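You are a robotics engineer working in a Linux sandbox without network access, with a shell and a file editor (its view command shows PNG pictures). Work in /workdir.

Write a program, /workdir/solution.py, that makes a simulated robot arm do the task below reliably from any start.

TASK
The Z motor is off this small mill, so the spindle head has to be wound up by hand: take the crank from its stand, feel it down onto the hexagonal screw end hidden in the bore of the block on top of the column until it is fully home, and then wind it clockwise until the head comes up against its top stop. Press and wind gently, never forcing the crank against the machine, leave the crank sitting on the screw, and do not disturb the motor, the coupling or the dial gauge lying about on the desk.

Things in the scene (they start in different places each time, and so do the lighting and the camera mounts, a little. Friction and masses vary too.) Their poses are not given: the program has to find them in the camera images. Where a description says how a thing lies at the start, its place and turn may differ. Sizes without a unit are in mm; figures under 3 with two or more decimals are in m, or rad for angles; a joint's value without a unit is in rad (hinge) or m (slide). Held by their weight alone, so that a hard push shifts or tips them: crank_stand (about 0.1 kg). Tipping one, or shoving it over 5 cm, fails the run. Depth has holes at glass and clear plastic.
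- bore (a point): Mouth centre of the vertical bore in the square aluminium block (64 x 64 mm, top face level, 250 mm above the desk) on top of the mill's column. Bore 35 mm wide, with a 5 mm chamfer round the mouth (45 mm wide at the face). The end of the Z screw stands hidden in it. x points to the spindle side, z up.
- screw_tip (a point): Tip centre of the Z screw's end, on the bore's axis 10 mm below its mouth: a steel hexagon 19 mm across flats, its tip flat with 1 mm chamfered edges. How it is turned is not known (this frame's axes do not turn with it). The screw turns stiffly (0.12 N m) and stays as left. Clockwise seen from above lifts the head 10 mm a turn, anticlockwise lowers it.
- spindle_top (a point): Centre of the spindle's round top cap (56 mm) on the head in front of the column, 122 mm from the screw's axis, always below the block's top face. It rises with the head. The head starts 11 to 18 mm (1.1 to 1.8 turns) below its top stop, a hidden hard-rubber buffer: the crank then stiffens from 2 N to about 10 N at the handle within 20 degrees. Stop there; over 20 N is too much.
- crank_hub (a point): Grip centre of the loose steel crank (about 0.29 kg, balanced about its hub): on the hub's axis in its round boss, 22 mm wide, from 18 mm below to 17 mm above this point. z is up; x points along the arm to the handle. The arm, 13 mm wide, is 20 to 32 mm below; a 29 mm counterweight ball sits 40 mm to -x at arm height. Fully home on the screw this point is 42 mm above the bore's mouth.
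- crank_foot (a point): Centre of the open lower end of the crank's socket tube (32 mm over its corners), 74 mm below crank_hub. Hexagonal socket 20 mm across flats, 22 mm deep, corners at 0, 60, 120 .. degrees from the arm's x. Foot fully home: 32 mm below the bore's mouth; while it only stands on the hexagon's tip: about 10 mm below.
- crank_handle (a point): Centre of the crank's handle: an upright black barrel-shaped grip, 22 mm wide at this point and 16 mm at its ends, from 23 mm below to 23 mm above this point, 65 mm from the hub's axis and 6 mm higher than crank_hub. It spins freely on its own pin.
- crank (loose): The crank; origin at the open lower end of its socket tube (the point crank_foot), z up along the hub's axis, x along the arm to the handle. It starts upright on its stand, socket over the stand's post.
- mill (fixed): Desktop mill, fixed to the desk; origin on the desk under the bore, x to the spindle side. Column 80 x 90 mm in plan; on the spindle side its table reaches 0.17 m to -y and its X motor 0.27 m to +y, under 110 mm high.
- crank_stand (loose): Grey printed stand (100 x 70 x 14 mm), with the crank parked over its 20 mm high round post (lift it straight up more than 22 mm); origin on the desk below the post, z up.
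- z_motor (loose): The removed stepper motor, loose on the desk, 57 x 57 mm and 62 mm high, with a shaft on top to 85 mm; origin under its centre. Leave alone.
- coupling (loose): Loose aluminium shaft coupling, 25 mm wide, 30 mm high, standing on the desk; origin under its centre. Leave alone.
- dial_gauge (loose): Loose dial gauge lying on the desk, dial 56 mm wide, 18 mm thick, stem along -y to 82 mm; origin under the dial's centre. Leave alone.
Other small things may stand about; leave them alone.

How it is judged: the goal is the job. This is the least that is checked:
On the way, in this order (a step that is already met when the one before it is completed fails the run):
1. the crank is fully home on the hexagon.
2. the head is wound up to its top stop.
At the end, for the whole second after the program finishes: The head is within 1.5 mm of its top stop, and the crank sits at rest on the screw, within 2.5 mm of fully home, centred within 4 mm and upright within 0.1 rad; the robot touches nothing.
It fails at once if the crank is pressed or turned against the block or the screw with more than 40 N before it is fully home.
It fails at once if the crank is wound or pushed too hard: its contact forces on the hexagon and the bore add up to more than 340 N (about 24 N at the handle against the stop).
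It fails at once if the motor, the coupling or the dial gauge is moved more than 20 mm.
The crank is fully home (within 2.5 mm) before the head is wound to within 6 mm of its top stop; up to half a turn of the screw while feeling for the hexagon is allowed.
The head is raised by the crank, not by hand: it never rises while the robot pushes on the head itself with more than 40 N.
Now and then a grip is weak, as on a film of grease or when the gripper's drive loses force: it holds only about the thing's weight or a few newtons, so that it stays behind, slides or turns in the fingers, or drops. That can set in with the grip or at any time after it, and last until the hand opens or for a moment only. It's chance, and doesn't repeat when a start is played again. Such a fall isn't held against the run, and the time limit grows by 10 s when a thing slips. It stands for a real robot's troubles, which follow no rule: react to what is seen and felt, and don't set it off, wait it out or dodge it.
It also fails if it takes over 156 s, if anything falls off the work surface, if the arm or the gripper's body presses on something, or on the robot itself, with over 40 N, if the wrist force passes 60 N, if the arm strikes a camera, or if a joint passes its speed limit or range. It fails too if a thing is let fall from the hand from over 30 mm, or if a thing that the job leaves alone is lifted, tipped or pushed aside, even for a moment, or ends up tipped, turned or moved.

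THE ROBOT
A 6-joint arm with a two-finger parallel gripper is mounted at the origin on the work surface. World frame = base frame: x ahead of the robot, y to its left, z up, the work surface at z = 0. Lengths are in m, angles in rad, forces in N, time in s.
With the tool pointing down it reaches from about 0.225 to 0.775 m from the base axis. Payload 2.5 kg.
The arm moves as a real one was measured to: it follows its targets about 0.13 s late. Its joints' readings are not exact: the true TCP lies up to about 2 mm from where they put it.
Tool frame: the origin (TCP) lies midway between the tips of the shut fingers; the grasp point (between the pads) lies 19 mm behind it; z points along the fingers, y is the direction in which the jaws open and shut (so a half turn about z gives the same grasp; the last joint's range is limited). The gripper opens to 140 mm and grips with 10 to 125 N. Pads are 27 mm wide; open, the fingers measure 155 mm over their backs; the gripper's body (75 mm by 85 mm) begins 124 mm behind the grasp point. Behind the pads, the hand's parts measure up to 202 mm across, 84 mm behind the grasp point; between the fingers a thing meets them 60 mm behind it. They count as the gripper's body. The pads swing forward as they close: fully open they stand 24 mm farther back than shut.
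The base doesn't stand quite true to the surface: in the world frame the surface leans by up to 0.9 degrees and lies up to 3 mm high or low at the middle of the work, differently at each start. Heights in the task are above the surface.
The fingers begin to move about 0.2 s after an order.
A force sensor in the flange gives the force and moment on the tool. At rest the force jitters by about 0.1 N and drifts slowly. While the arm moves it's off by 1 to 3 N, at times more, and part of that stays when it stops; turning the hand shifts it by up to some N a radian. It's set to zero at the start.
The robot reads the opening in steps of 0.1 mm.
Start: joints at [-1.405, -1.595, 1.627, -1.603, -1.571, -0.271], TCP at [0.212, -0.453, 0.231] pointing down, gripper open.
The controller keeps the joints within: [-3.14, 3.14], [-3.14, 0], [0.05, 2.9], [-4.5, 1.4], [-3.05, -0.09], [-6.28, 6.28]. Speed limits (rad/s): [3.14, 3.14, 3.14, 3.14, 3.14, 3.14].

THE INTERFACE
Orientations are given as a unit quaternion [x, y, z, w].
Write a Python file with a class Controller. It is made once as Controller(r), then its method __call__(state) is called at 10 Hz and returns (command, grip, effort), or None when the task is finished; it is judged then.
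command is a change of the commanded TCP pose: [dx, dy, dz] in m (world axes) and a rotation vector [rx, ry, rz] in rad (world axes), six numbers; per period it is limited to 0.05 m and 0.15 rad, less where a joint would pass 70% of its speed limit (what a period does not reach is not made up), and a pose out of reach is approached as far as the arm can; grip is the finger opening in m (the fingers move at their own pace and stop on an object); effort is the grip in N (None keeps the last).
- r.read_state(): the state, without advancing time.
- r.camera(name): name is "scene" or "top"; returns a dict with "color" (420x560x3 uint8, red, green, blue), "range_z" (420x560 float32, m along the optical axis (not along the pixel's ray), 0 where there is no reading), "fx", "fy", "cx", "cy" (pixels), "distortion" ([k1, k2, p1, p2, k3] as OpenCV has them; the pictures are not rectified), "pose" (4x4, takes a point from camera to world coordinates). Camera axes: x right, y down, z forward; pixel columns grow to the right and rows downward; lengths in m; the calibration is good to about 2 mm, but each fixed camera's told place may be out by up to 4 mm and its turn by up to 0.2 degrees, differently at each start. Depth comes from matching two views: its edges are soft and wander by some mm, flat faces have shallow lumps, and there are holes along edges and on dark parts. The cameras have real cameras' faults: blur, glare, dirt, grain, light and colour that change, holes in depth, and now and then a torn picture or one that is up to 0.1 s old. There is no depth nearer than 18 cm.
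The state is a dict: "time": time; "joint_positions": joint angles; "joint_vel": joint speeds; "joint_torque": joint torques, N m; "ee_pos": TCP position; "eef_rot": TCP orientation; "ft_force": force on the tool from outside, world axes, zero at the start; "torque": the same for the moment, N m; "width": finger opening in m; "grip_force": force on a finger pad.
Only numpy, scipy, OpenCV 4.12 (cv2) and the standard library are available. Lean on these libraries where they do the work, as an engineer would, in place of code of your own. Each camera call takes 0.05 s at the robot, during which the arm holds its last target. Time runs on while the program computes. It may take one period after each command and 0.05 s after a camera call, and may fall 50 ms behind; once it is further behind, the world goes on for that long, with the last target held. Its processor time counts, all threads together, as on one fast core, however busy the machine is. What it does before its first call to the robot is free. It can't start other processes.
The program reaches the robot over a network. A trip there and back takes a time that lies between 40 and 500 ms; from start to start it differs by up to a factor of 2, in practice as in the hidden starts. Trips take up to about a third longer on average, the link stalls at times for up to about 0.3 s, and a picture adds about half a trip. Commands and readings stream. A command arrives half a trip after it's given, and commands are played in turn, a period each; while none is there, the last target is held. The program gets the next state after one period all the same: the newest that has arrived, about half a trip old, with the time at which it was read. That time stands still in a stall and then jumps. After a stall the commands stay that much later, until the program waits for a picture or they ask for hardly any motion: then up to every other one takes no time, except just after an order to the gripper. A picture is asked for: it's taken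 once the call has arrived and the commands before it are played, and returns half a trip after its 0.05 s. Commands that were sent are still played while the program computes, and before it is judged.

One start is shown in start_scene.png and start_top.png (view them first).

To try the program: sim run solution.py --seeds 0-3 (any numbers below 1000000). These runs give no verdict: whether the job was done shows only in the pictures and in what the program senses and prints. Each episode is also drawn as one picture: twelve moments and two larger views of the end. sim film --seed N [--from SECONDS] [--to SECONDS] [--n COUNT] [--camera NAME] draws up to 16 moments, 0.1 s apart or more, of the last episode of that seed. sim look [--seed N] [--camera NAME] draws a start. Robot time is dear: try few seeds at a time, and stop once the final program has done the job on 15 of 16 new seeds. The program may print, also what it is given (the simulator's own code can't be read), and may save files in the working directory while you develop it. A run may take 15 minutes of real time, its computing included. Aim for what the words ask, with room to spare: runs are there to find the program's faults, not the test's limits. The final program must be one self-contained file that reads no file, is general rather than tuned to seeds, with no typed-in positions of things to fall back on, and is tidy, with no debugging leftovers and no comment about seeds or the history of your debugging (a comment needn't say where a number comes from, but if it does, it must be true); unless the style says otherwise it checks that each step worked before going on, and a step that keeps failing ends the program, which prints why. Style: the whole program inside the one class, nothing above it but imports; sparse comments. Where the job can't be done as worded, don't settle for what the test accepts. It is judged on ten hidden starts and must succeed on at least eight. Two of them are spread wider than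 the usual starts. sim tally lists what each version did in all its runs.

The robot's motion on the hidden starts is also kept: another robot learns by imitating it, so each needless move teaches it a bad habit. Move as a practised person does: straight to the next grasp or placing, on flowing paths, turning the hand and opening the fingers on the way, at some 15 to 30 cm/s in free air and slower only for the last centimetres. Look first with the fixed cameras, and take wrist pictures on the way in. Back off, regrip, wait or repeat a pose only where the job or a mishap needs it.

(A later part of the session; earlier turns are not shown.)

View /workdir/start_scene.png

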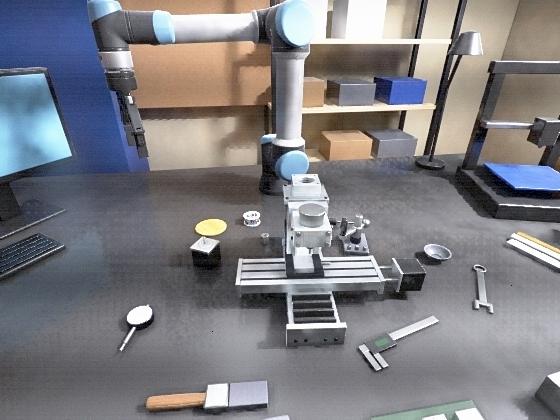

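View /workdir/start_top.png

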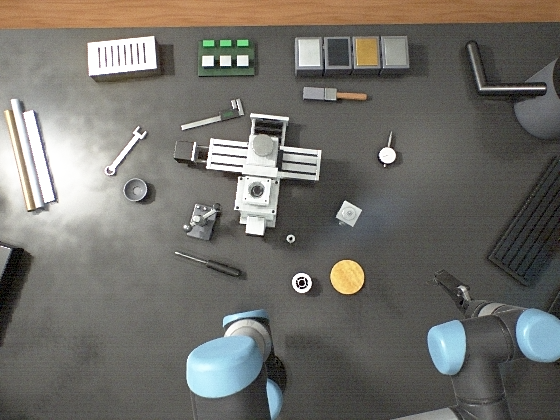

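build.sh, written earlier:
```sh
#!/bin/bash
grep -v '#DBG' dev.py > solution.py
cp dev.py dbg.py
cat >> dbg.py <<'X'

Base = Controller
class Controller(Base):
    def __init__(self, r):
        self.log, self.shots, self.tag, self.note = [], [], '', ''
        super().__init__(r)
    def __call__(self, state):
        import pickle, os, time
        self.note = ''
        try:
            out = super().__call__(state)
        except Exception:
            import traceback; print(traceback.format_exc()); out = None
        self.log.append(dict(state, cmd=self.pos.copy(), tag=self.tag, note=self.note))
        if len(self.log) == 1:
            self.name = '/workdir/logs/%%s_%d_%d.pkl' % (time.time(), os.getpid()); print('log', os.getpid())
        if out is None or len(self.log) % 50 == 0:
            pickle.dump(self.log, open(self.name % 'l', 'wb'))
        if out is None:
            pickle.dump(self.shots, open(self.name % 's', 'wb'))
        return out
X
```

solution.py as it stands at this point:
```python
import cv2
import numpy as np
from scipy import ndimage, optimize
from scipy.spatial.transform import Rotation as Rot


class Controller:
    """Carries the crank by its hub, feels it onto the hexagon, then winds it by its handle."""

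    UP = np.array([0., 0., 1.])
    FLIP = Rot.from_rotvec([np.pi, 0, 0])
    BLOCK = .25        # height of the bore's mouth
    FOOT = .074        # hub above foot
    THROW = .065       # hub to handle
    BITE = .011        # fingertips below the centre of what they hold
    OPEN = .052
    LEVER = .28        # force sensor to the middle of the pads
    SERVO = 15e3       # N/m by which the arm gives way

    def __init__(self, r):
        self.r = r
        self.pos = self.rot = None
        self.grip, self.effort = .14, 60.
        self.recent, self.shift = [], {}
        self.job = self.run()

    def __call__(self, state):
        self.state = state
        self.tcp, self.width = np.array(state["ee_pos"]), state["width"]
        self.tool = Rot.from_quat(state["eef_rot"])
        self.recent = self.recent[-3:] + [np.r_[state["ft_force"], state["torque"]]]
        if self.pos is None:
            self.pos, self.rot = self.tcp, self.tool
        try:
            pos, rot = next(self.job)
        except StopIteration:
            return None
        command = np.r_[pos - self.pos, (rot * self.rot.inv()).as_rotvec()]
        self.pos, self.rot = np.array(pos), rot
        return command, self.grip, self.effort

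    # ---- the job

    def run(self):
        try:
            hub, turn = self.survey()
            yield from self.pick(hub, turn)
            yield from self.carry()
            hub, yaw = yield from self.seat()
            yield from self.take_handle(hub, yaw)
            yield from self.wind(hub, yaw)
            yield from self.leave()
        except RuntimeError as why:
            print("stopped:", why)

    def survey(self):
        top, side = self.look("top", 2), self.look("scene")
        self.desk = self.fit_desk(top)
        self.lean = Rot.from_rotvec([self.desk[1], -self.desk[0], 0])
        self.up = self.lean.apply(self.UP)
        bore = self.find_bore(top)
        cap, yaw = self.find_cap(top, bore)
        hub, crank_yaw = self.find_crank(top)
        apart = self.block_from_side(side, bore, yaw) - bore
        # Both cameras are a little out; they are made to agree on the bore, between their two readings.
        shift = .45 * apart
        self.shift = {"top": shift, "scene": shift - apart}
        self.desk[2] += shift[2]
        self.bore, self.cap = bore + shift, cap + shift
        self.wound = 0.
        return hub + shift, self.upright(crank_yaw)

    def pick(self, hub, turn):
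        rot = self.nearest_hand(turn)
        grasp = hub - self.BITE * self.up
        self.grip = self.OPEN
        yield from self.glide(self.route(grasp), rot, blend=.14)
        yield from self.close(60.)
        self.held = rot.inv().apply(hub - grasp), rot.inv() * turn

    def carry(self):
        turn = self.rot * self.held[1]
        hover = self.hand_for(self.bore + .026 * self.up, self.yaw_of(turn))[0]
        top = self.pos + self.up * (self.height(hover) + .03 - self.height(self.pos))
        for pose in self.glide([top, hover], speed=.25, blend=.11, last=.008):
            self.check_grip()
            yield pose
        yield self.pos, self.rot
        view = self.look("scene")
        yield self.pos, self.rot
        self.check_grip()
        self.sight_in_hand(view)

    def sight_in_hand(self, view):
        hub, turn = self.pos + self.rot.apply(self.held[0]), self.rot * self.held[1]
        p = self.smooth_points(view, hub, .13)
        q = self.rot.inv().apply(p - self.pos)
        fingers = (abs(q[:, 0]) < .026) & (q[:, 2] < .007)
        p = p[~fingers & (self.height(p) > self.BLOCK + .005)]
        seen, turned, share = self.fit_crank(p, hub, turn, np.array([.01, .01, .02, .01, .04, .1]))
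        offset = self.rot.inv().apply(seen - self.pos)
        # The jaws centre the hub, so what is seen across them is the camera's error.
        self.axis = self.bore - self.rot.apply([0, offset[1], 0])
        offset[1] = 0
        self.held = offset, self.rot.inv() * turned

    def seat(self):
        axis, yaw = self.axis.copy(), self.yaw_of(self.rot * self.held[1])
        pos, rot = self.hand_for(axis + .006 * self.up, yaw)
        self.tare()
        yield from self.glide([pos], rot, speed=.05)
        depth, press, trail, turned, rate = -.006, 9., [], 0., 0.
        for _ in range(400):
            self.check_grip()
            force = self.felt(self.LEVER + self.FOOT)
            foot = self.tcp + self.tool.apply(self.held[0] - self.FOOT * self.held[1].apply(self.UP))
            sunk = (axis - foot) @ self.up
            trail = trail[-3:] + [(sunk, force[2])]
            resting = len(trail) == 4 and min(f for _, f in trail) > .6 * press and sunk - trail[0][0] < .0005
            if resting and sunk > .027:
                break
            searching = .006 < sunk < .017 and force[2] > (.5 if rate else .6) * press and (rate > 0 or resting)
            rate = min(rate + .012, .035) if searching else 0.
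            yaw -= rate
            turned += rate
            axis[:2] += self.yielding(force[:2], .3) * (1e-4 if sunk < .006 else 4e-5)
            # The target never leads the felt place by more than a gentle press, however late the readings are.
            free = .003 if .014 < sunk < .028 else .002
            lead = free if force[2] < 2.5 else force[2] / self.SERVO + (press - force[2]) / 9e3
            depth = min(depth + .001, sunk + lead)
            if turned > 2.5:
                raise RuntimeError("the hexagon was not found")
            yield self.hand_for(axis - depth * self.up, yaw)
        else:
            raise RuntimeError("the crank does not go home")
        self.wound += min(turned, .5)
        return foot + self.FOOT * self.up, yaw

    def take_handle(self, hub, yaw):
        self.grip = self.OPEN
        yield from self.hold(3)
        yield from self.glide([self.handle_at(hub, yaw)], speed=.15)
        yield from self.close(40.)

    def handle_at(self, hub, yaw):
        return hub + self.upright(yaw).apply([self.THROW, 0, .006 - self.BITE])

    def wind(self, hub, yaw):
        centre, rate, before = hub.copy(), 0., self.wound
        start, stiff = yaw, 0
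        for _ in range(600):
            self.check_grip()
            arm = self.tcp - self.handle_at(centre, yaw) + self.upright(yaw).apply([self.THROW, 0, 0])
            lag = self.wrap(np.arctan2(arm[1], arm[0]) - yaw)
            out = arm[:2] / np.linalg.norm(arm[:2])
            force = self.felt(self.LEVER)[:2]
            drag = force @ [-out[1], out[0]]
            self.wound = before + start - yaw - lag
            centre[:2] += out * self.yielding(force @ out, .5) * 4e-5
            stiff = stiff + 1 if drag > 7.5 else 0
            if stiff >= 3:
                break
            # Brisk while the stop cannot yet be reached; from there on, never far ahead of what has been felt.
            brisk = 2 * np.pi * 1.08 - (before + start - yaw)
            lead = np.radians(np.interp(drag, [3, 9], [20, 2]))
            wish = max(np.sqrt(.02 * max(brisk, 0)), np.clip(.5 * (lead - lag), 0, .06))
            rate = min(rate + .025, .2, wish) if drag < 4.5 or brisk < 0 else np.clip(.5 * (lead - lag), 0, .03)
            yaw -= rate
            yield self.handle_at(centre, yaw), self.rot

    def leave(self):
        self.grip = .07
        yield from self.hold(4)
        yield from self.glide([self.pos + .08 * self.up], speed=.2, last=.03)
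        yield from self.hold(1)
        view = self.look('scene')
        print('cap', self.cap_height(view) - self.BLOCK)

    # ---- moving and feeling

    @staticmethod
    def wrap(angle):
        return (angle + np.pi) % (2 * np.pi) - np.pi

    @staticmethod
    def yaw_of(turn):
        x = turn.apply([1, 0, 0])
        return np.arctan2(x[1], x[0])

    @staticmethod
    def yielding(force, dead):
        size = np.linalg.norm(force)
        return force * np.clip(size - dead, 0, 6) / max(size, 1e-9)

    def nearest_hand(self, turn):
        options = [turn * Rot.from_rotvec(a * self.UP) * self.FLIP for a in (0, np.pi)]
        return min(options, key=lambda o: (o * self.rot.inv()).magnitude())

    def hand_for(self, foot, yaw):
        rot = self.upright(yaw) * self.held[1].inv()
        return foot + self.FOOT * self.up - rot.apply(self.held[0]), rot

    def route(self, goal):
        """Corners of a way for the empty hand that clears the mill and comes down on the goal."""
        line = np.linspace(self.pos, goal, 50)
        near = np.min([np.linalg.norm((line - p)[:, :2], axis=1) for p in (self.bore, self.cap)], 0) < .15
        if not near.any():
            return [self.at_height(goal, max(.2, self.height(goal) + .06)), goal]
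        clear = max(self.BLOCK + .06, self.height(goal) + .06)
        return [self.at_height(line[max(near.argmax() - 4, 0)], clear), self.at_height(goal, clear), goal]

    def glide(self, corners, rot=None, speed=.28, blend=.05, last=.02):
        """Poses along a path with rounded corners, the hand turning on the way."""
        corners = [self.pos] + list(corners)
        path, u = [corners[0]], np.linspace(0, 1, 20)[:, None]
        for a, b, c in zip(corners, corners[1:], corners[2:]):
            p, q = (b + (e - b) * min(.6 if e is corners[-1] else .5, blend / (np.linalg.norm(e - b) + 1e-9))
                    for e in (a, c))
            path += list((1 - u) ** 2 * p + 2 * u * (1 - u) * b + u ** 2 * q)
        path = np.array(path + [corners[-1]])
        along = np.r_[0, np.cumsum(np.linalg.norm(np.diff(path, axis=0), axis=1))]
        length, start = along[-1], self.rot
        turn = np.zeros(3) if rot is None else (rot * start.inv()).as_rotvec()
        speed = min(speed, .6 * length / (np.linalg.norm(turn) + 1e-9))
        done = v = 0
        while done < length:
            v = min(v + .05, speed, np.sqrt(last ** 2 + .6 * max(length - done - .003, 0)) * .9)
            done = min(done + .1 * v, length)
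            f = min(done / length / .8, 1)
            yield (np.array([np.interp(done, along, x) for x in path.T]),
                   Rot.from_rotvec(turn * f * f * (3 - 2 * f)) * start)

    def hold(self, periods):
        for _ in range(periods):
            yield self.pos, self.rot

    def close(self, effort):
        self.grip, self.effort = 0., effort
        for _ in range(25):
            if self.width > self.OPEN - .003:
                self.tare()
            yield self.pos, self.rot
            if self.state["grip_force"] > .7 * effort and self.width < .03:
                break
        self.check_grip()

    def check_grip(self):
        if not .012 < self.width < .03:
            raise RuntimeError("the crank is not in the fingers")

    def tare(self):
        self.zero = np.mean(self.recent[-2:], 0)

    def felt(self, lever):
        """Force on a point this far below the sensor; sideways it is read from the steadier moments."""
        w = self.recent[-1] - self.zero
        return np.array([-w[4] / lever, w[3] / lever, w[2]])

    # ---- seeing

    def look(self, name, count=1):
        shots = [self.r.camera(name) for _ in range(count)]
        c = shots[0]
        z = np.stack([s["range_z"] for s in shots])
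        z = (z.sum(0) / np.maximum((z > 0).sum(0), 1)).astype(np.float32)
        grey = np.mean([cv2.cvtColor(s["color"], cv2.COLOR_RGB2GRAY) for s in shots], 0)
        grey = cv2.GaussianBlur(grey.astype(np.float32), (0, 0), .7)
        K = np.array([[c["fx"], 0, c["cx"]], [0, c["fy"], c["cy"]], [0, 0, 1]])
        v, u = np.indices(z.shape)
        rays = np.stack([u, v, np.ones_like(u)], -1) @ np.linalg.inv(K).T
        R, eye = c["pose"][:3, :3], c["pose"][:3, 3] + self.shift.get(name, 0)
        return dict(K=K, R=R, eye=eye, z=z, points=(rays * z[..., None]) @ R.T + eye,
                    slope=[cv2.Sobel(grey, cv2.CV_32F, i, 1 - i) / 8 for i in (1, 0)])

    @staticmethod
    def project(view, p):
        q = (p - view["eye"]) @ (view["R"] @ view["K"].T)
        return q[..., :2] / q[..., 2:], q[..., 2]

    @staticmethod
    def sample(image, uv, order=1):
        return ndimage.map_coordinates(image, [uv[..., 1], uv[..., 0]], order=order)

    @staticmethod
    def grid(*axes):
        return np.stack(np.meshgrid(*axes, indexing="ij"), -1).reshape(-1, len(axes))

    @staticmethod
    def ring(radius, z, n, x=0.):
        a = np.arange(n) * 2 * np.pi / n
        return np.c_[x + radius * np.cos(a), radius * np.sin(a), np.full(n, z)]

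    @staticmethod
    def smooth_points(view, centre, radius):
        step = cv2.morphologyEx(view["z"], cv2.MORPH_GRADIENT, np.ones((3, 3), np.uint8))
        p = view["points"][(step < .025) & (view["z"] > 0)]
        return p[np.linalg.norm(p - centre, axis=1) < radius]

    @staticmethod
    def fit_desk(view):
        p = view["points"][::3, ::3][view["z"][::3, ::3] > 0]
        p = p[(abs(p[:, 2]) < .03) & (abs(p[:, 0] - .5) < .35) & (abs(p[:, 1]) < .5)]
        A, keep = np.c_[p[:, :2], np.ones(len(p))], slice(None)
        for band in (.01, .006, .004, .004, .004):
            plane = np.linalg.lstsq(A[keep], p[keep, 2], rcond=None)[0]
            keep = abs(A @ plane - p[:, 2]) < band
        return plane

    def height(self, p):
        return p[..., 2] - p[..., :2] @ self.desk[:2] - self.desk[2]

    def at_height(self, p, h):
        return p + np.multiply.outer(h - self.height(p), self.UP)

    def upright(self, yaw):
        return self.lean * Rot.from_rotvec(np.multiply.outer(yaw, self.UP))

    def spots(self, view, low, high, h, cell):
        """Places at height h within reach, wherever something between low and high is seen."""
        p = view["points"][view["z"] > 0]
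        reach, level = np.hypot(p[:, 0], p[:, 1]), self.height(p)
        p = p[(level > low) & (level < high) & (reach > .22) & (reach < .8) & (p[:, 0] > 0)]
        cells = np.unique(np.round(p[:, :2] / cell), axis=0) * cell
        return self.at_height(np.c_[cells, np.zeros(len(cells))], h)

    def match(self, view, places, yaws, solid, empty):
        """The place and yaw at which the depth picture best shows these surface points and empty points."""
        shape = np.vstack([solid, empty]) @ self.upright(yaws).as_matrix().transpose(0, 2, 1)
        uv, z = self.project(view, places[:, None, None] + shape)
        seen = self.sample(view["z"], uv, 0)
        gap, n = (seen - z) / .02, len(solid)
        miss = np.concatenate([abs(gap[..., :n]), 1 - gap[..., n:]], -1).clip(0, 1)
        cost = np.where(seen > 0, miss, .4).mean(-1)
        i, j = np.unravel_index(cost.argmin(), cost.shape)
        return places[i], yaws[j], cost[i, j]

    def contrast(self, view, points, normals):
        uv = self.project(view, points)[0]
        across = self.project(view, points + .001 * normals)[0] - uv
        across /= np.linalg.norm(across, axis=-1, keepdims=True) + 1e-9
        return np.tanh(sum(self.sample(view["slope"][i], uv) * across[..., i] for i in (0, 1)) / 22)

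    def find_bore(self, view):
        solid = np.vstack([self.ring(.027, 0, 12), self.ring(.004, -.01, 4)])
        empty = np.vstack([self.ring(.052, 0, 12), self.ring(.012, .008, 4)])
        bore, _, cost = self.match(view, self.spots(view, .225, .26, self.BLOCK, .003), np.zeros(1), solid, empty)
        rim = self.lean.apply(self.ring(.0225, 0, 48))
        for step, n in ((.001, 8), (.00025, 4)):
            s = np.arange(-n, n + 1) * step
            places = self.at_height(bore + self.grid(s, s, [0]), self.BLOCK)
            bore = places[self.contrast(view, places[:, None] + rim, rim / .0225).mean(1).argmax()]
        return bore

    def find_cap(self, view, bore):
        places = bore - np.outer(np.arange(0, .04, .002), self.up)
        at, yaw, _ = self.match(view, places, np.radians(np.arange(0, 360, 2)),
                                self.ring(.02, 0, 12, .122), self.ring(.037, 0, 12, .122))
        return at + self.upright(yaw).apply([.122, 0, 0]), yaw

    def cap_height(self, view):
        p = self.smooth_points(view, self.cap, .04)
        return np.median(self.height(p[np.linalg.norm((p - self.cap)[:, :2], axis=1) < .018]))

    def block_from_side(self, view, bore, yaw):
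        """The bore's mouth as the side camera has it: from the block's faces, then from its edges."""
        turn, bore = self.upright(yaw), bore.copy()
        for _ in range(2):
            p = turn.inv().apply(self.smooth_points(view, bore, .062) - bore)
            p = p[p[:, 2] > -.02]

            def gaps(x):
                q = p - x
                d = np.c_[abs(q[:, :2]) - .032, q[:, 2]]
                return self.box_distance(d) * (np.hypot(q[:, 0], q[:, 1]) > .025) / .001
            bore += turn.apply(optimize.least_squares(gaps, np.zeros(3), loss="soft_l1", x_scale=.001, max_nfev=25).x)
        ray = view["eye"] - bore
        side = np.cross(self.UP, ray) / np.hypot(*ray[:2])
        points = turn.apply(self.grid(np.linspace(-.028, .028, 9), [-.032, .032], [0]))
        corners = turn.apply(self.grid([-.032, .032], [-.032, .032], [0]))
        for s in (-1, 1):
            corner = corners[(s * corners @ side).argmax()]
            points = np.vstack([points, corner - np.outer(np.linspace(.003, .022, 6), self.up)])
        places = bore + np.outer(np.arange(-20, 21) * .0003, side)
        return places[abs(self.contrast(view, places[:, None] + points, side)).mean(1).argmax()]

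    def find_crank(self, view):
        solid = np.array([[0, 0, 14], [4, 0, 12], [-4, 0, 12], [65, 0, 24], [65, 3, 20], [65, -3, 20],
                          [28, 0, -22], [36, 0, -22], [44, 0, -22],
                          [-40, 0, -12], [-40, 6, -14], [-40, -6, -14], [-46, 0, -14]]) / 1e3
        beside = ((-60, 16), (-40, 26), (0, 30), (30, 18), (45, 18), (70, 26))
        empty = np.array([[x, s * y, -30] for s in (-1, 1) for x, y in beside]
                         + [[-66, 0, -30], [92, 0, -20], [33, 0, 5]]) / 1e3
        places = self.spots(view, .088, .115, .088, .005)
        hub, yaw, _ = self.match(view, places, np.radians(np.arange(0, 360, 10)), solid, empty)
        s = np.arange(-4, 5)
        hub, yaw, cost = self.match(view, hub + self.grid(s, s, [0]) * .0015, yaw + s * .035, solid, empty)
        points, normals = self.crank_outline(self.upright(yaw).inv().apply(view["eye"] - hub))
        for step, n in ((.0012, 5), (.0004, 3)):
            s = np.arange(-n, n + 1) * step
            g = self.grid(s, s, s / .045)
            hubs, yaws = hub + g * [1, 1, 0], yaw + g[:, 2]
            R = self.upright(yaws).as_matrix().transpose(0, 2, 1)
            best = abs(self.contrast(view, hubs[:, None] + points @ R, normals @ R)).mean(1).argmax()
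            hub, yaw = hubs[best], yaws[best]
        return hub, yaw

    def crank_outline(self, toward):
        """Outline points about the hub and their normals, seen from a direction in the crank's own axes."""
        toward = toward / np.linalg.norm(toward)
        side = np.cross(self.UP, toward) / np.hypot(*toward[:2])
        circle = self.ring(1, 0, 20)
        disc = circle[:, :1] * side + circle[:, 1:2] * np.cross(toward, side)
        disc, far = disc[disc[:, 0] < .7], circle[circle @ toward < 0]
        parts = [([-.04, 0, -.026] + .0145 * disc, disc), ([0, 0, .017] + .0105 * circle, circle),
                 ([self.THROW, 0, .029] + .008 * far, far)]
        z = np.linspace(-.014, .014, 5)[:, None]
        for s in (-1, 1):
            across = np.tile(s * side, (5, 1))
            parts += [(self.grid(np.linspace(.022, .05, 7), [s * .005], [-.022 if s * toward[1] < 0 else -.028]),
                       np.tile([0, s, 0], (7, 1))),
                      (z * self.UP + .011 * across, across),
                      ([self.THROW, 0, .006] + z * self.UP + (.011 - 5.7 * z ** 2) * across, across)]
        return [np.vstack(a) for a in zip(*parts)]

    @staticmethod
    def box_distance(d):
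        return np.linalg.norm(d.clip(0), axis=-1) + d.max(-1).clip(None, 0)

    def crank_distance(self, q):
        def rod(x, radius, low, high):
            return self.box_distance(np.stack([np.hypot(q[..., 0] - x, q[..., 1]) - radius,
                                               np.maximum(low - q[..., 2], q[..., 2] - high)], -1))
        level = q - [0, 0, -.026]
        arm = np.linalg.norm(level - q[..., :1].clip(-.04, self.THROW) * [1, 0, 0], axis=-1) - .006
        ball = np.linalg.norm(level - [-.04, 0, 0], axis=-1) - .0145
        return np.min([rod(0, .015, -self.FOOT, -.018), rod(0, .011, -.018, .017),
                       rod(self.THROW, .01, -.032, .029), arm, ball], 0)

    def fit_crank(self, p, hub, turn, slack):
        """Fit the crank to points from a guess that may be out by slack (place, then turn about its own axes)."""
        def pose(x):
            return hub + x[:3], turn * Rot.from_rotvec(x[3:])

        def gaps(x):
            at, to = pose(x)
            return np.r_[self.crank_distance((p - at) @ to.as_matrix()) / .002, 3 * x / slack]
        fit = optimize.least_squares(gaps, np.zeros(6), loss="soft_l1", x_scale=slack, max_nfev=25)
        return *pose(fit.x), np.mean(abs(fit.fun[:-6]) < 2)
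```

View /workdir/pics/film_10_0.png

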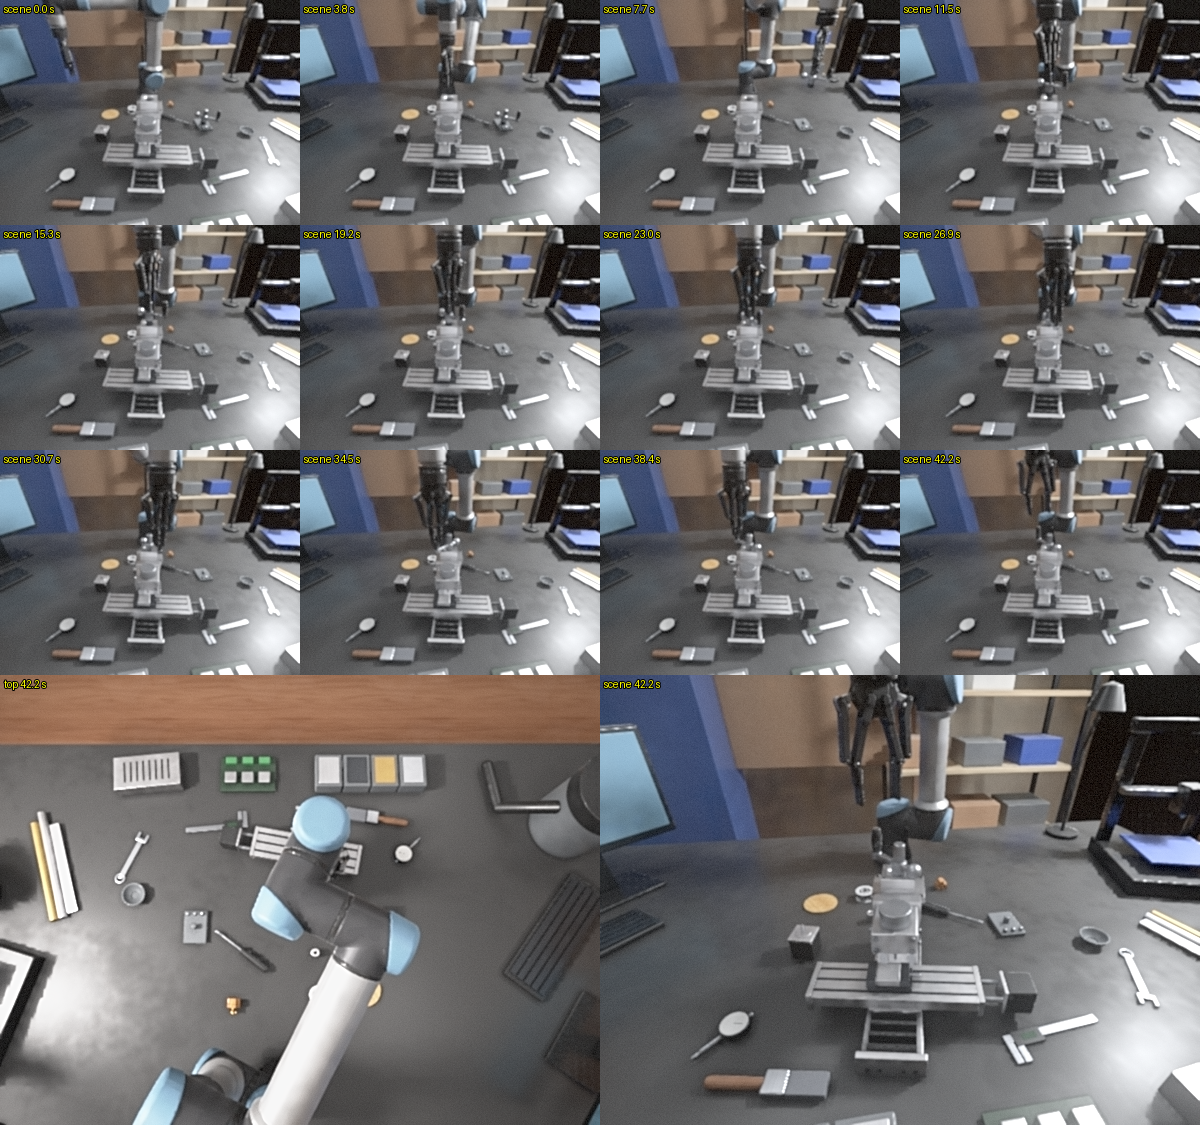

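```bash
cd /workdir; cat > an.py <<'E'
import pickle,sys,glob,numpy as np
from scipy.optimize import least_squares
np.set_printoptions(precision=2,suppress=True,linewidth=200,sign=' ',floatmode='fixed')
for pid in sys.argv[1:]:
    L=pickle.load(open(sorted(glob.glob('logs/l_*_%s.pkl'%pid))[-1],'rb'))
    i0=[i for i,s in enumerate(L) if s['tag']=='wind'][0]
    F0=np.mean([s['ft_force'] for s in L[i0-6:i0-2]],0);M0=np.mean([s['torque'] for s in L[i0-6:i0-2]],0)
    W=[s for s in L[i0:] if s['width']<.025]
    P=np.array([s['ee_pos'] for s in W]);F=np.array([s['ft_force'] for s in W])-F0;M=np.array([s['torque'] for s in W])-M0;C=np.array([s['cmd'] for s in W])
    G=np.c_[-M[:,1],M[:,0]]
    print('lever',(G*F[:,:2]).sum()/(F[:,:2]**2).sum())
    c=least_squares(lambda x:np.hypot(*(P[:,:2]-x[:2]).T)-x[2],[*P[:,:2].mean(0),.065]).x
    o=P[:,:2]-c[:2];r=np.hypot(*o.T);o/=r[:,None];t=np.c_[-o[:,1],o[:,0]];a=np.degrees(np.unwrap(np.arctan2(o[:,1],o[:,0])))
    rad=(G*o).sum(1)/.28;k=slice(10,-14)
    A=np.c_[np.ones(len(r)),o,rad];w=np.linalg.lstsq(A[k],r[k]*1e3,rcond=None)[0];print('r0,dc,mm/N',w,'res',(A@w-r*1e3)[k].std(), 'c-start',(P[0,:2]-c[:2])*1e3)
    for i in list(range(0,len(W)-14,5))+list(range(len(W)-14,len(W))):
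        print(i,'a %.1f r %.1f'%(a[0]-a[i],r[i]*1e3),'M: drag %.1f rad %.1f'%(G[i]@t[i]/.28,rad[i]),'F: drag %.1f rad %.1f z %.1f'%(F[i,:2]@t[i],F[i,:2]@o[i],F[i,2]),'Mz %.2f'%M[i,2])
E
python3 an.py 4759 4760
```

```text
lever 0.34948068572440516
r0,dc,mm/N [65.28 -0.36  0.37 -0.11] res 0.0628090364981397 c-start [ 59.48  26.34]
0 a 0.0 r 65.0 M: drag -0.1 rad 0.2 F: drag 0.1 rad -0.0 z 1.4 Mz -0.00
5 a 0.2 r 65.0 M: drag 0.3 rad 0.2 F: drag 0.3 rad 0.2 z 0.7 Mz -0.00
10 a 11.1 r 64.9 M: drag 3.0 rad 1.0 F: drag 2.9 rad 1.1 z 1.1 Mz 0.01
15 a 65.0 r 64.4 M: drag 3.5 rad 3.2 F: drag 4.0 rad 3.1 z 2.8 Mz -0.02
20 a 120.2 r 64.6 M: drag 3.6 rad 4.5 F: drag 3.4 rad 3.3 z 0.7 Mz -0.03
25 a 166.6 r 64.5 M: drag 4.0 rad 6.7 F: drag 2.3 rad 6.7 z 3.6 Mz -0.01
30 a 235.5 r 64.4 M: drag 3.7 rad 12.5 F: drag 2.7 rad 10.7 z 8.1 Mz 0.07
35 a 288.0 r 64.5 M: drag 3.6 rad 12.3 F: drag 3.1 rad 10.9 z 4.2 Mz 0.06
40 a 327.7 r 64.4 M: drag 3.6 rad 9.0 F: drag 2.5 rad 7.6 z 3.5 Mz 0.04
45 a 352.4 r 64.5 M: drag 3.6 rad 5.8 F: drag 2.2 rad 4.4 z 3.4 Mz 0.01
50 a 361.3 r 64.9 M: drag 3.8 rad 1.8 F: drag 3.2 rad 1.5 z 2.4 Mz 0.02
55 a 373.9 r 65.1 M: drag 3.6 rad -0.7 F: drag 3.1 rad -0.1 z 2.2 Mz 0.02
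60 a 383.4 r 65.0 M: drag 3.6 rad -0.0 F: drag 3.7 rad 0.5 z 2.1 Mz 0.01
65 a 393.7 r 64.7 M: drag 3.5 rad 1.2 F: drag 2.9 rad 1.3 z 2.1 Mz -0.00
70 a 405.1 r 64.5 M: drag 3.5 rad 2.8 F: drag 2.9 rad 2.1 z 3.1 Mz -0.01
75 a 414.9 r 64.4 M: drag 3.5 rad 3.1 F: drag 3.2 rad 2.2 z 3.1 Mz -0.01
80 a 426.8 r 64.5 M: drag 3.4 rad 2.5 F: drag 2.3 rad 2.2 z 3.0 Mz -0.02
85 a 438.2 r 64.5 M: drag 3.3 rad 2.0 F: drag 2.6 rad 1.2 z 2.8 Mz -0.03
90 a 449.1 r 64.6 M: drag 3.4 rad 2.0 F: drag 3.2 rad 1.7 z 1.7 Mz -0.02
95 a 460.2 r 64.6 M: drag 3.3 rad 2.4 F: drag 2.9 rad 2.1 z 1.5 Mz -0.02
100 a 472.3 r 64.7 M: drag 3.4 rad 2.9 F: drag 3.3 rad 2.1 z 1.9 Mz -0.03
105 a 482.9 r 64.8 M: drag 3.5 rad 2.8 F: drag 3.9 rad 2.0 z 1.3 Mz -0.03
110 a 494.5 r 64.9 M: drag 3.5 rad 2.5 F: drag 3.4 rad 2.1 z 0.8 Mz -0.02
115 a 505.5 r 64.9 M: drag 3.7 rad 1.9 F: drag 3.5 rad 1.6 z 0.5 Mz -0.03
120 a 516.0 r 64.9 M: drag 3.6 rad 1.8 F: drag 2.3 rad 1.1 z 1.1 Mz -0.02
121 a 518.2 r 65.0 M: drag 3.8 rad 1.9 F: drag 3.1 rad 1.6 z 0.9 Mz -0.02
122 a 519.8 r 65.0 M: drag 3.8 rad 1.9 F: drag 3.1 rad 1.9 z 1.3 Mz -0.01
123 a 521.8 r 64.9 M: drag 3.7 rad 1.9 F: drag 2.9 rad 0.6 z 1.3 Mz -0.01
124 a 524.2 r 64.9 M: drag 7.2 rad 1.7 F: drag 6.3 rad 1.3 z 0.6 Mz -0.03
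125 a 526.2 r 64.9 M: drag 12.7 rad 1.1 F: drag 9.5 rad 0.4 z -0.9 Mz -0.07
126 a 528.1 r 64.9 M: drag 18.0 rad 0.5 F: drag 13.2 rad -0.1 z -2.2 Mz -0.11
127 a 529.7 r 64.9 M: drag 22.2 rad -0.0 F: drag 16.7 rad -1.3 z -2.9 Mz -0.13
128 a 530.7 r 64.9 M: drag 23.7 rad -0.1 F: drag 18.6 rad -0.7 z -2.0 Mz -0.13
129 a 532.6 r 64.9 M: drag 27.4 rad -0.6 F: drag 21.3 rad -1.4 z -1.9 Mz -0.16
130 a 534.3 r 64.9 M: drag 29.8 rad -1.2 F: drag 22.6 rad -1.7 z -1.9 Mz -0.18
131 a 534.5 r 64.9 M: drag 30.5 rad -1.5 F: drag 22.8 rad -2.1 z -2.0 Mz -0.18
132 a 534.5 r 64.9 M: drag 30.7 rad -1.6 F: drag 23.3 rad -2.0 z -1.7 Mz -0.19
133 a 534.5 r 64.9 M: drag 30.8 rad -1.6 F: drag 22.9 rad -2.0 z -2.0 Mz -0.18
lever 0.322649477586686
r0,dc,mm/N [65.03 -0.54  0.16 -0.09] res 0.07609671311063398 c-start [ 64.81   2.03]
0 a 0.0 r 64.8 M: drag 0.0 rad 0.2 F: drag 0.5 rad 0.2 z 0.6 Mz -0.01
5 a 0.0 r 64.8 M: drag 0.0 rad 0.3 F: drag 0.1 rad 0.4 z 0.7 Mz -0.00
10 a 8.3 r 64.6 M: drag 3.9 rad 1.6 F: drag 3.8 rad 1.7 z 1.9 Mz -0.01
15 a 43.5 r 63.9 M: drag 3.8 rad 5.9 F: drag 3.6 rad 5.6 z 2.8 Mz -0.02
20 a 109.0 r 64.0 M: drag 3.7 rad 11.0 F: drag 4.3 rad 8.2 z 4.2 Mz 0.01
25 a 167.5 r 64.2 M: drag 3.7 rad 14.0 F: drag 2.7 rad 11.6 z 8.6 Mz 0.01
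30 a 223.6 r 64.5 M: drag 3.3 rad 9.6 F: drag 2.1 rad 7.6 z 3.1 Mz 0.01
35 a 279.1 r 64.4 M: drag 3.7 rad 8.4 F: drag 1.6 rad 7.3 z 1.7 Mz -0.01
40 a 328.2 r 63.9 M: drag 3.8 rad 7.4 F: drag 2.5 rad 6.5 z 4.8 Mz -0.01
45 a 365.3 r 63.8 M: drag 3.8 rad 5.5 F: drag 3.1 rad 4.3 z 4.1 Mz -0.01
50 a 383.8 r 64.1 M: drag 3.7 rad 2.9 F: drag 3.5 rad 2.8 z 3.8 Mz -0.01
55 a 389.7 r 64.5 M: drag 3.9 rad -0.1 F: drag 3.9 rad 0.0 z 2.9 Mz -0.01
60 a 402.4 r 64.6 M: drag 3.6 rad -0.2 F: drag 3.9 rad -0.0 z 2.7 Mz -0.01
65 a 408.7 r 64.5 M: drag 3.7 rad 0.8 F: drag 3.6 rad 1.2 z 3.4 Mz 0.00
70 a 421.0 r 64.4 M: drag 3.5 rad 2.4 F: drag 3.4 rad 2.1 z 4.0 Mz -0.01
75 a 429.7 r 64.3 M: drag 3.4 rad 3.4 F: drag 3.5 rad 2.8 z 4.0 Mz -0.00
79 a 438.7 r 64.5 M: drag 3.3 rad 3.4 F: drag 3.1 rad 2.8 z 3.6 Mz -0.01
80 a 439.7 r 64.5 M: drag 3.3 rad 3.3 F: drag 2.9 rad 3.1 z 3.0 Mz -0.02
81 a 440.7 r 64.5 M: drag 6.2 rad 2.7 F: drag 5.0 rad 2.7 z 3.1 Mz -0.02
82 a 442.4 r 64.5 M: drag 9.2 rad 2.2 F: drag 8.1 rad 2.2 z 2.9 Mz -0.02
83 a 445.2 r 64.4 M: drag 14.2 rad 1.2 F: drag 12.0 rad 0.9 z 2.1 Mz -0.02
84 a 447.0 r 64.4 M: drag 16.9 rad 0.7 F: drag 14.5 rad -0.3 z 2.1 Mz -0.02
85 a 449.3 r 64.4 M: drag 20.3 rad 0.2 F: drag 17.2 rad -0.6 z 1.2 Mz -0.03
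86 a 451.1 r 64.4 M: drag 21.9 rad 0.0 F: drag 18.6 rad -0.1 z 1.6 Mz -0.04
87 a 452.8 r 64.5 M: drag 24.6 rad -0.5 F: drag 21.7 rad -1.2 z 1.5 Mz -0.04
88 a 454.1 r 64.5 M: drag 26.0 rad -1.1 F: drag 22.4 rad -1.1 z 0.0 Mz -0.05
89 a 454.7 r 64.6 M: drag 23.3 rad -1.0 F: drag 20.1 rad -1.1 z 0.9 Mz -0.06
90 a 454.8 r 64.7 M: drag 23.2 rad -1.2 F: drag 20.3 rad -1.3 z 0.6 Mz -0.05
91 a 454.9 r 64.7 M: drag 23.2 rad -1.3 F: drag 20.9 rad -1.4 z 0.7 Mz -0.06
92 a 454.9 r 64.7 M: drag 6.0 rad -1.9 F: drag 9.5 rad -2.7 z 3.6 Mz -0.02
```

```bash
cd /workdir; python3 - <<'E'
import re
s=open('dev.py').read()
a=s.index('    def seat(self):');b=s.index('    def take_handle')
s=s[:a]+'''    def seat(self):
        self.tag = 'lower'  #DBG
        axis, yaw = self.axis.copy(), self.yaw_of(self.rot * self.held[1])
        self.tare()
        depth, step = -self.height(self.pos + self.foot_offset(self.rot)) + self.BLOCK, 0.
        tip, trail, turned, rate = .01, [], 0., 0.
        for _ in range(400):
            self.check_grip()
            force, twist = self.felt(self.LEVER + self.FOOT)
            foot = self.tcp + self.foot_offset(self.tool)
            sunk, load = (axis - foot) @ self.up, force[2]
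            sliding = tip + .003 < sunk < tip + .018
            press, room = (14., .0035) if sliding else (10., .0022)
            trail = trail[-2:] + [(sunk, load)]
            resting = len(trail) == 3 and min(f for _, f in trail) > .7 * press and sunk - trail[0][0] < .0004
            if resting and sunk > tip + .018:
                break
            searching = .006 < sunk < .017 and (load > 5 if rate else resting)
            if searching and not turned:
                tip = sunk - .0005
            rate = min(rate + .015, .04) if searching else 0.
            turned += rate
            yaw -= rate
            if sunk > tip + .002:
                yaw += np.clip(self.yielding(twist, .015) * .15, -.006, .006)
            axis[:2] += self.yielding(force[:2], .3) * (1e-4 if sunk < .006 else 5e-5)
            # The target never leads the felt place by more than a gentle press, however late the readings are.
            goal = sunk + max(room * (1 - max(load - 1, 0) / press), load / self.SERVO + (press - load) / 9e3)
            pace = room / (self.delay + .5)
            if depth < -.003:
                step = min(step + .002, max(.3 * (-.002 - depth), pace))
                depth += step
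            elif goal > depth:
                depth = min(goal, depth + pace)
            elif load > press + 3:
                depth = goal
            self.note = 'sunk %.1f depth %.1f turned %.0f f %s tw %.2f ax %s D %.1f' % (sunk * 1e3, depth * 1e3, np.degrees(turned), force.round(1), twist, ((axis - self.axis)[:2] * 1e3).round(1), self.delay)  #DBG
            if turned > 2.5:
                raise RuntimeError("the hexagon was not found")
            yield self.towards(*self.hand_for(axis - depth * self.up, yaw))
        else:
            raise RuntimeError("the crank does not go home")
        self.wound += min(turned, .3)
        print('seated %.1f tip %.1f turned %.0f t %.1f' % (sunk * 1e3, tip * 1e3, np.degrees(turned), self.state['time']), ((axis - self.axis) * 1e3).round(1), ((axis - self.bore) * 1e3).round(1))  #DBG
        return foot + self.FOOT * self.up, yaw

    def foot_offset(self, rot):
        return rot.apply(self.held[0] - self.FOOT * self.held[1].apply(self.UP))

    def towards(self, pos, rot):
        """The pose asked for, or a short step on the way to it."""
        move, turn = pos - self.pos, (rot * self.rot.inv()).as_rotvec()
        share = 1 / max(1, np.linalg.norm(move[:2]) / .0025, np.linalg.norm(turn) / .06)
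        return self.pos + move * [share, share, 1], Rot.from_rotvec(turn * share) * self.rot

'''+s[b:]
a=s.index('    def wind(self');b=s.index('    def leave')
s=s[:a]+'''    def wind(self, hub, yaw):
        self.tag = 'wind'  #DBG
        origin, plane = self.handle_at(hub, yaw) - self.upright(yaw).apply([self.THROW, 0, 0]), self.lean.as_matrix()[:, :2]
        circle, doubt = np.array([0, 0, self.THROW]), np.diag([.002, .002, .0004]) ** 2
        start, before, rate, drags = yaw, self.wound, 0., []
        for _ in range(900):
            self.check_grip()
            arm = (self.tcp - origin) @ plane - circle[:2]
            out = arm / np.linalg.norm(arm)
            lag = self.wrap(np.arctan2(out[1], out[0]) - yaw)
            self.wound = before + start - yaw - lag
            force = self.felt(self.LEVER)[0][:2]
            drag = force @ [-out[1], out[0]]
            drags = drags[-1:] + [drag]
            if min(drags) > 8:
                break
            # Kalman filter for the handle's circle: a radial load tells how far off it the hand is.
            h = np.r_[out, 1]
            gain = doubt @ h / (h @ doubt @ h + .001 ** 2)
            circle = circle + gain * (np.linalg.norm(arm) + force @ out / 9e3 - circle[2])
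            doubt = doubt - np.outer(gain, h @ doubt) + np.diag([6e-5, 6e-5, 1e-5]) ** 2
            # Brisk while the stop is out of reach; from there on never far ahead of what has been felt.
            free = self.free_turn - (before + start - yaw)
            lead = np.radians(np.interp(drag, [4, 10], [5.5, 1]))
            creep = np.radians(5.5) / (self.delay + .5)
            if free > 0 and drag < 7:
                rate = min(rate + .025, .16, np.sqrt(creep ** 2 + .02 * free))
            else:
                rate = np.clip(lead - lag, 0, creep) if drag > 4.5 or free < -.15 else creep
            yaw -= rate
            # The arm cuts the corners of a circle, the more the faster it goes.
            radius = circle[2] * (1 + .62 * rate ** 2)
            self.note = 'wound %.1f lag %.1f rate %.3f drag %.1f rad %.1f c %s D %.1f' % (np.degrees(self.wound), np.degrees(lag), rate, drag, force @ out, (circle * 1e3).round(1), self.delay)  #DBG
            yield origin + plane @ (circle[:2] + radius * np.array([np.cos(yaw), np.sin(yaw)])), self.rot
        print('stop turns %.3f drag %.1f t %.1f' % (self.wound / 2 / np.pi, drag, self.state['time']), (circle * 1e3).round(1))  #DBG

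'''+s[b:]
s=s.replace('''        return np.array([-w[4] / lever, w[3] / lever, w[2]])''','''        return np.array([-w[4] / lever, w[3] / lever, w[2]]), w[5]''')
s=s.replace('LEVER = .28 ','LEVER = .32 ')
s=s.replace('''        self.wound = 0.
''','''        self.wound, self.free_turn = 0., 2 * np.pi * 1.04
''')
s=s.replace('''            self.pos, self.rot = self.tcp, self.tool
''','''            self.pos, self.rot = self.tcp, self.tool
        self.time_link()
''')
s=s.replace('''        self.recent, self.shift = [], {}
''','''        self.recent, self.sent, self.delay, self.shift = [], [], 6., {}
''')
s=s.replace('''    def nearest_hand(''','''    def time_link(self):
        """Track by how many periods the readings trail the commands."""
        self.sent = [self.pos] + self.sent[:14]
        steps = np.linalg.norm(np.diff(self.sent, axis=0), axis=1)
        if len(steps) == 14 and steps.min() > .004:
            age = np.linalg.norm(np.array(self.sent) - self.tcp, axis=1).argmin()
            self.delay += .15 * (age + 1 - self.delay)

    def nearest_hand(''')
s=s.replace("print('survey', self.bore, apart, hub + shift, crank_yaw, cap - bore)","print('survey', self.bore.round(3), (apart*1e3).round(1), hub.round(3), round(crank_yaw, 2))")
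s=s.replace("(seen - hub) * 1e3, np.degrees((turn.inv() * turned).as_rotvec()), share)","((seen - hub) * 1e3).round(1), np.degrees((turn.inv() * turned).as_rotvec()).round(1), round(share, 2))")
open('dev.py','w').write(s)
E
./build.sh; sim run dbg.py --seeds 2-5
```

```text
seed 2: ran (30.42 s)
  peaks (forces smoothed over 0.04 s; joint_speed as a share of its limit): {'wrist_N': 14.48, 'joint_speed': 0.45}
  printed:
    survey [0.56  0.066 0.25 ] [-5.7  0.7 -2.1] [0.489 0.262 0.091] 0.85
    log 6445
    hover 334 [-1.7 -1.4 -1.5] [0.5 1.2 2.1] 1.0
    stopped: the hexagon was not found
seed 3: ran (59.9 s)
  peaks (forces smoothed over 0.04 s; joint_speed as a share of its limit): {'wrist_N': 15.55, 'joint_speed': 0.29}
  printed:
    survey [0.579 0.026 0.248] [-1.7  2.6 -2.8] [0.403 0.286 0.085] 5.61
    log 6448
    hover 392 [-0.2 -1.8  0.9] [-0.1  1.  -2.1] 0.98
    seated 31.5 tip 9.7 turned 23 t 27.2 [-0.4 -0.6  0. ] [0.6 0.7 0. ]
    stop turns 1.403 drag 9.1 t 56.0 [ 0.1  0.6 65.3]
    cap -0.00037327672370335296
seed 4: ran (38.85 s)
  peaks (forces smoothed over 0.04 s; joint_speed as a share of its limit): {'wrist_N': 11.92, 'joint_speed': 0.44}
  printed:
    survey [ 0.564 -0.058  0.25 ] [-1.6  0.8  3.9] [0.587 0.174 0.086] 0.79
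    log 6447
    hover 394 [-5.  -0.3  1.3] [-0.1 -0.9  2. ] 0.99
    seated 31.1 tip 10.0 turned 0 t 21.3 [-0.8  0.7  0. ] [ 1.6 -1.6 -0. ]
    stop turns 1.187 drag 9.8 t 35.4 [ 0.  -1.2 65.5]
    cap -0.0017347455324213112
seed 5: ran (48.27 s, 0.05 s of it while the program computed)
  peaks (forces smoothed over 0.04 s; joint_speed as a share of its limit): {'wrist_N': 13.95, 'joint_speed': 0.29}
  printed:
    survey [0.599 0.055 0.252] [ 2.5 -1.  -2.3] [0.413 0.301 0.095] 5.59
    log 6451
    hover 412 [-1.6 -1.1 -2.1] [ 0.   0.8 -0.9] 0.98
    seated 33.9 tip 10.0 turned 0 t 24.0 [-0.3 -0.8  0. ] [0.9 0.7 0. ]
    stop turns 1.280 drag 9.0 t 44.6 [-0.  -0.1 65.2]
    cap -0.00182076984807239
seed 2 drawn, picture: /workdir/pics/film_14_2.png
seed 3 drawn, picture: /workdir/pics/film_14_3.png
seed 4 drawn, picture: /workdir/pics/film_14_4.png
seed 5 drawn, picture: /workdir/pics/film_14_5.png
4 run
```

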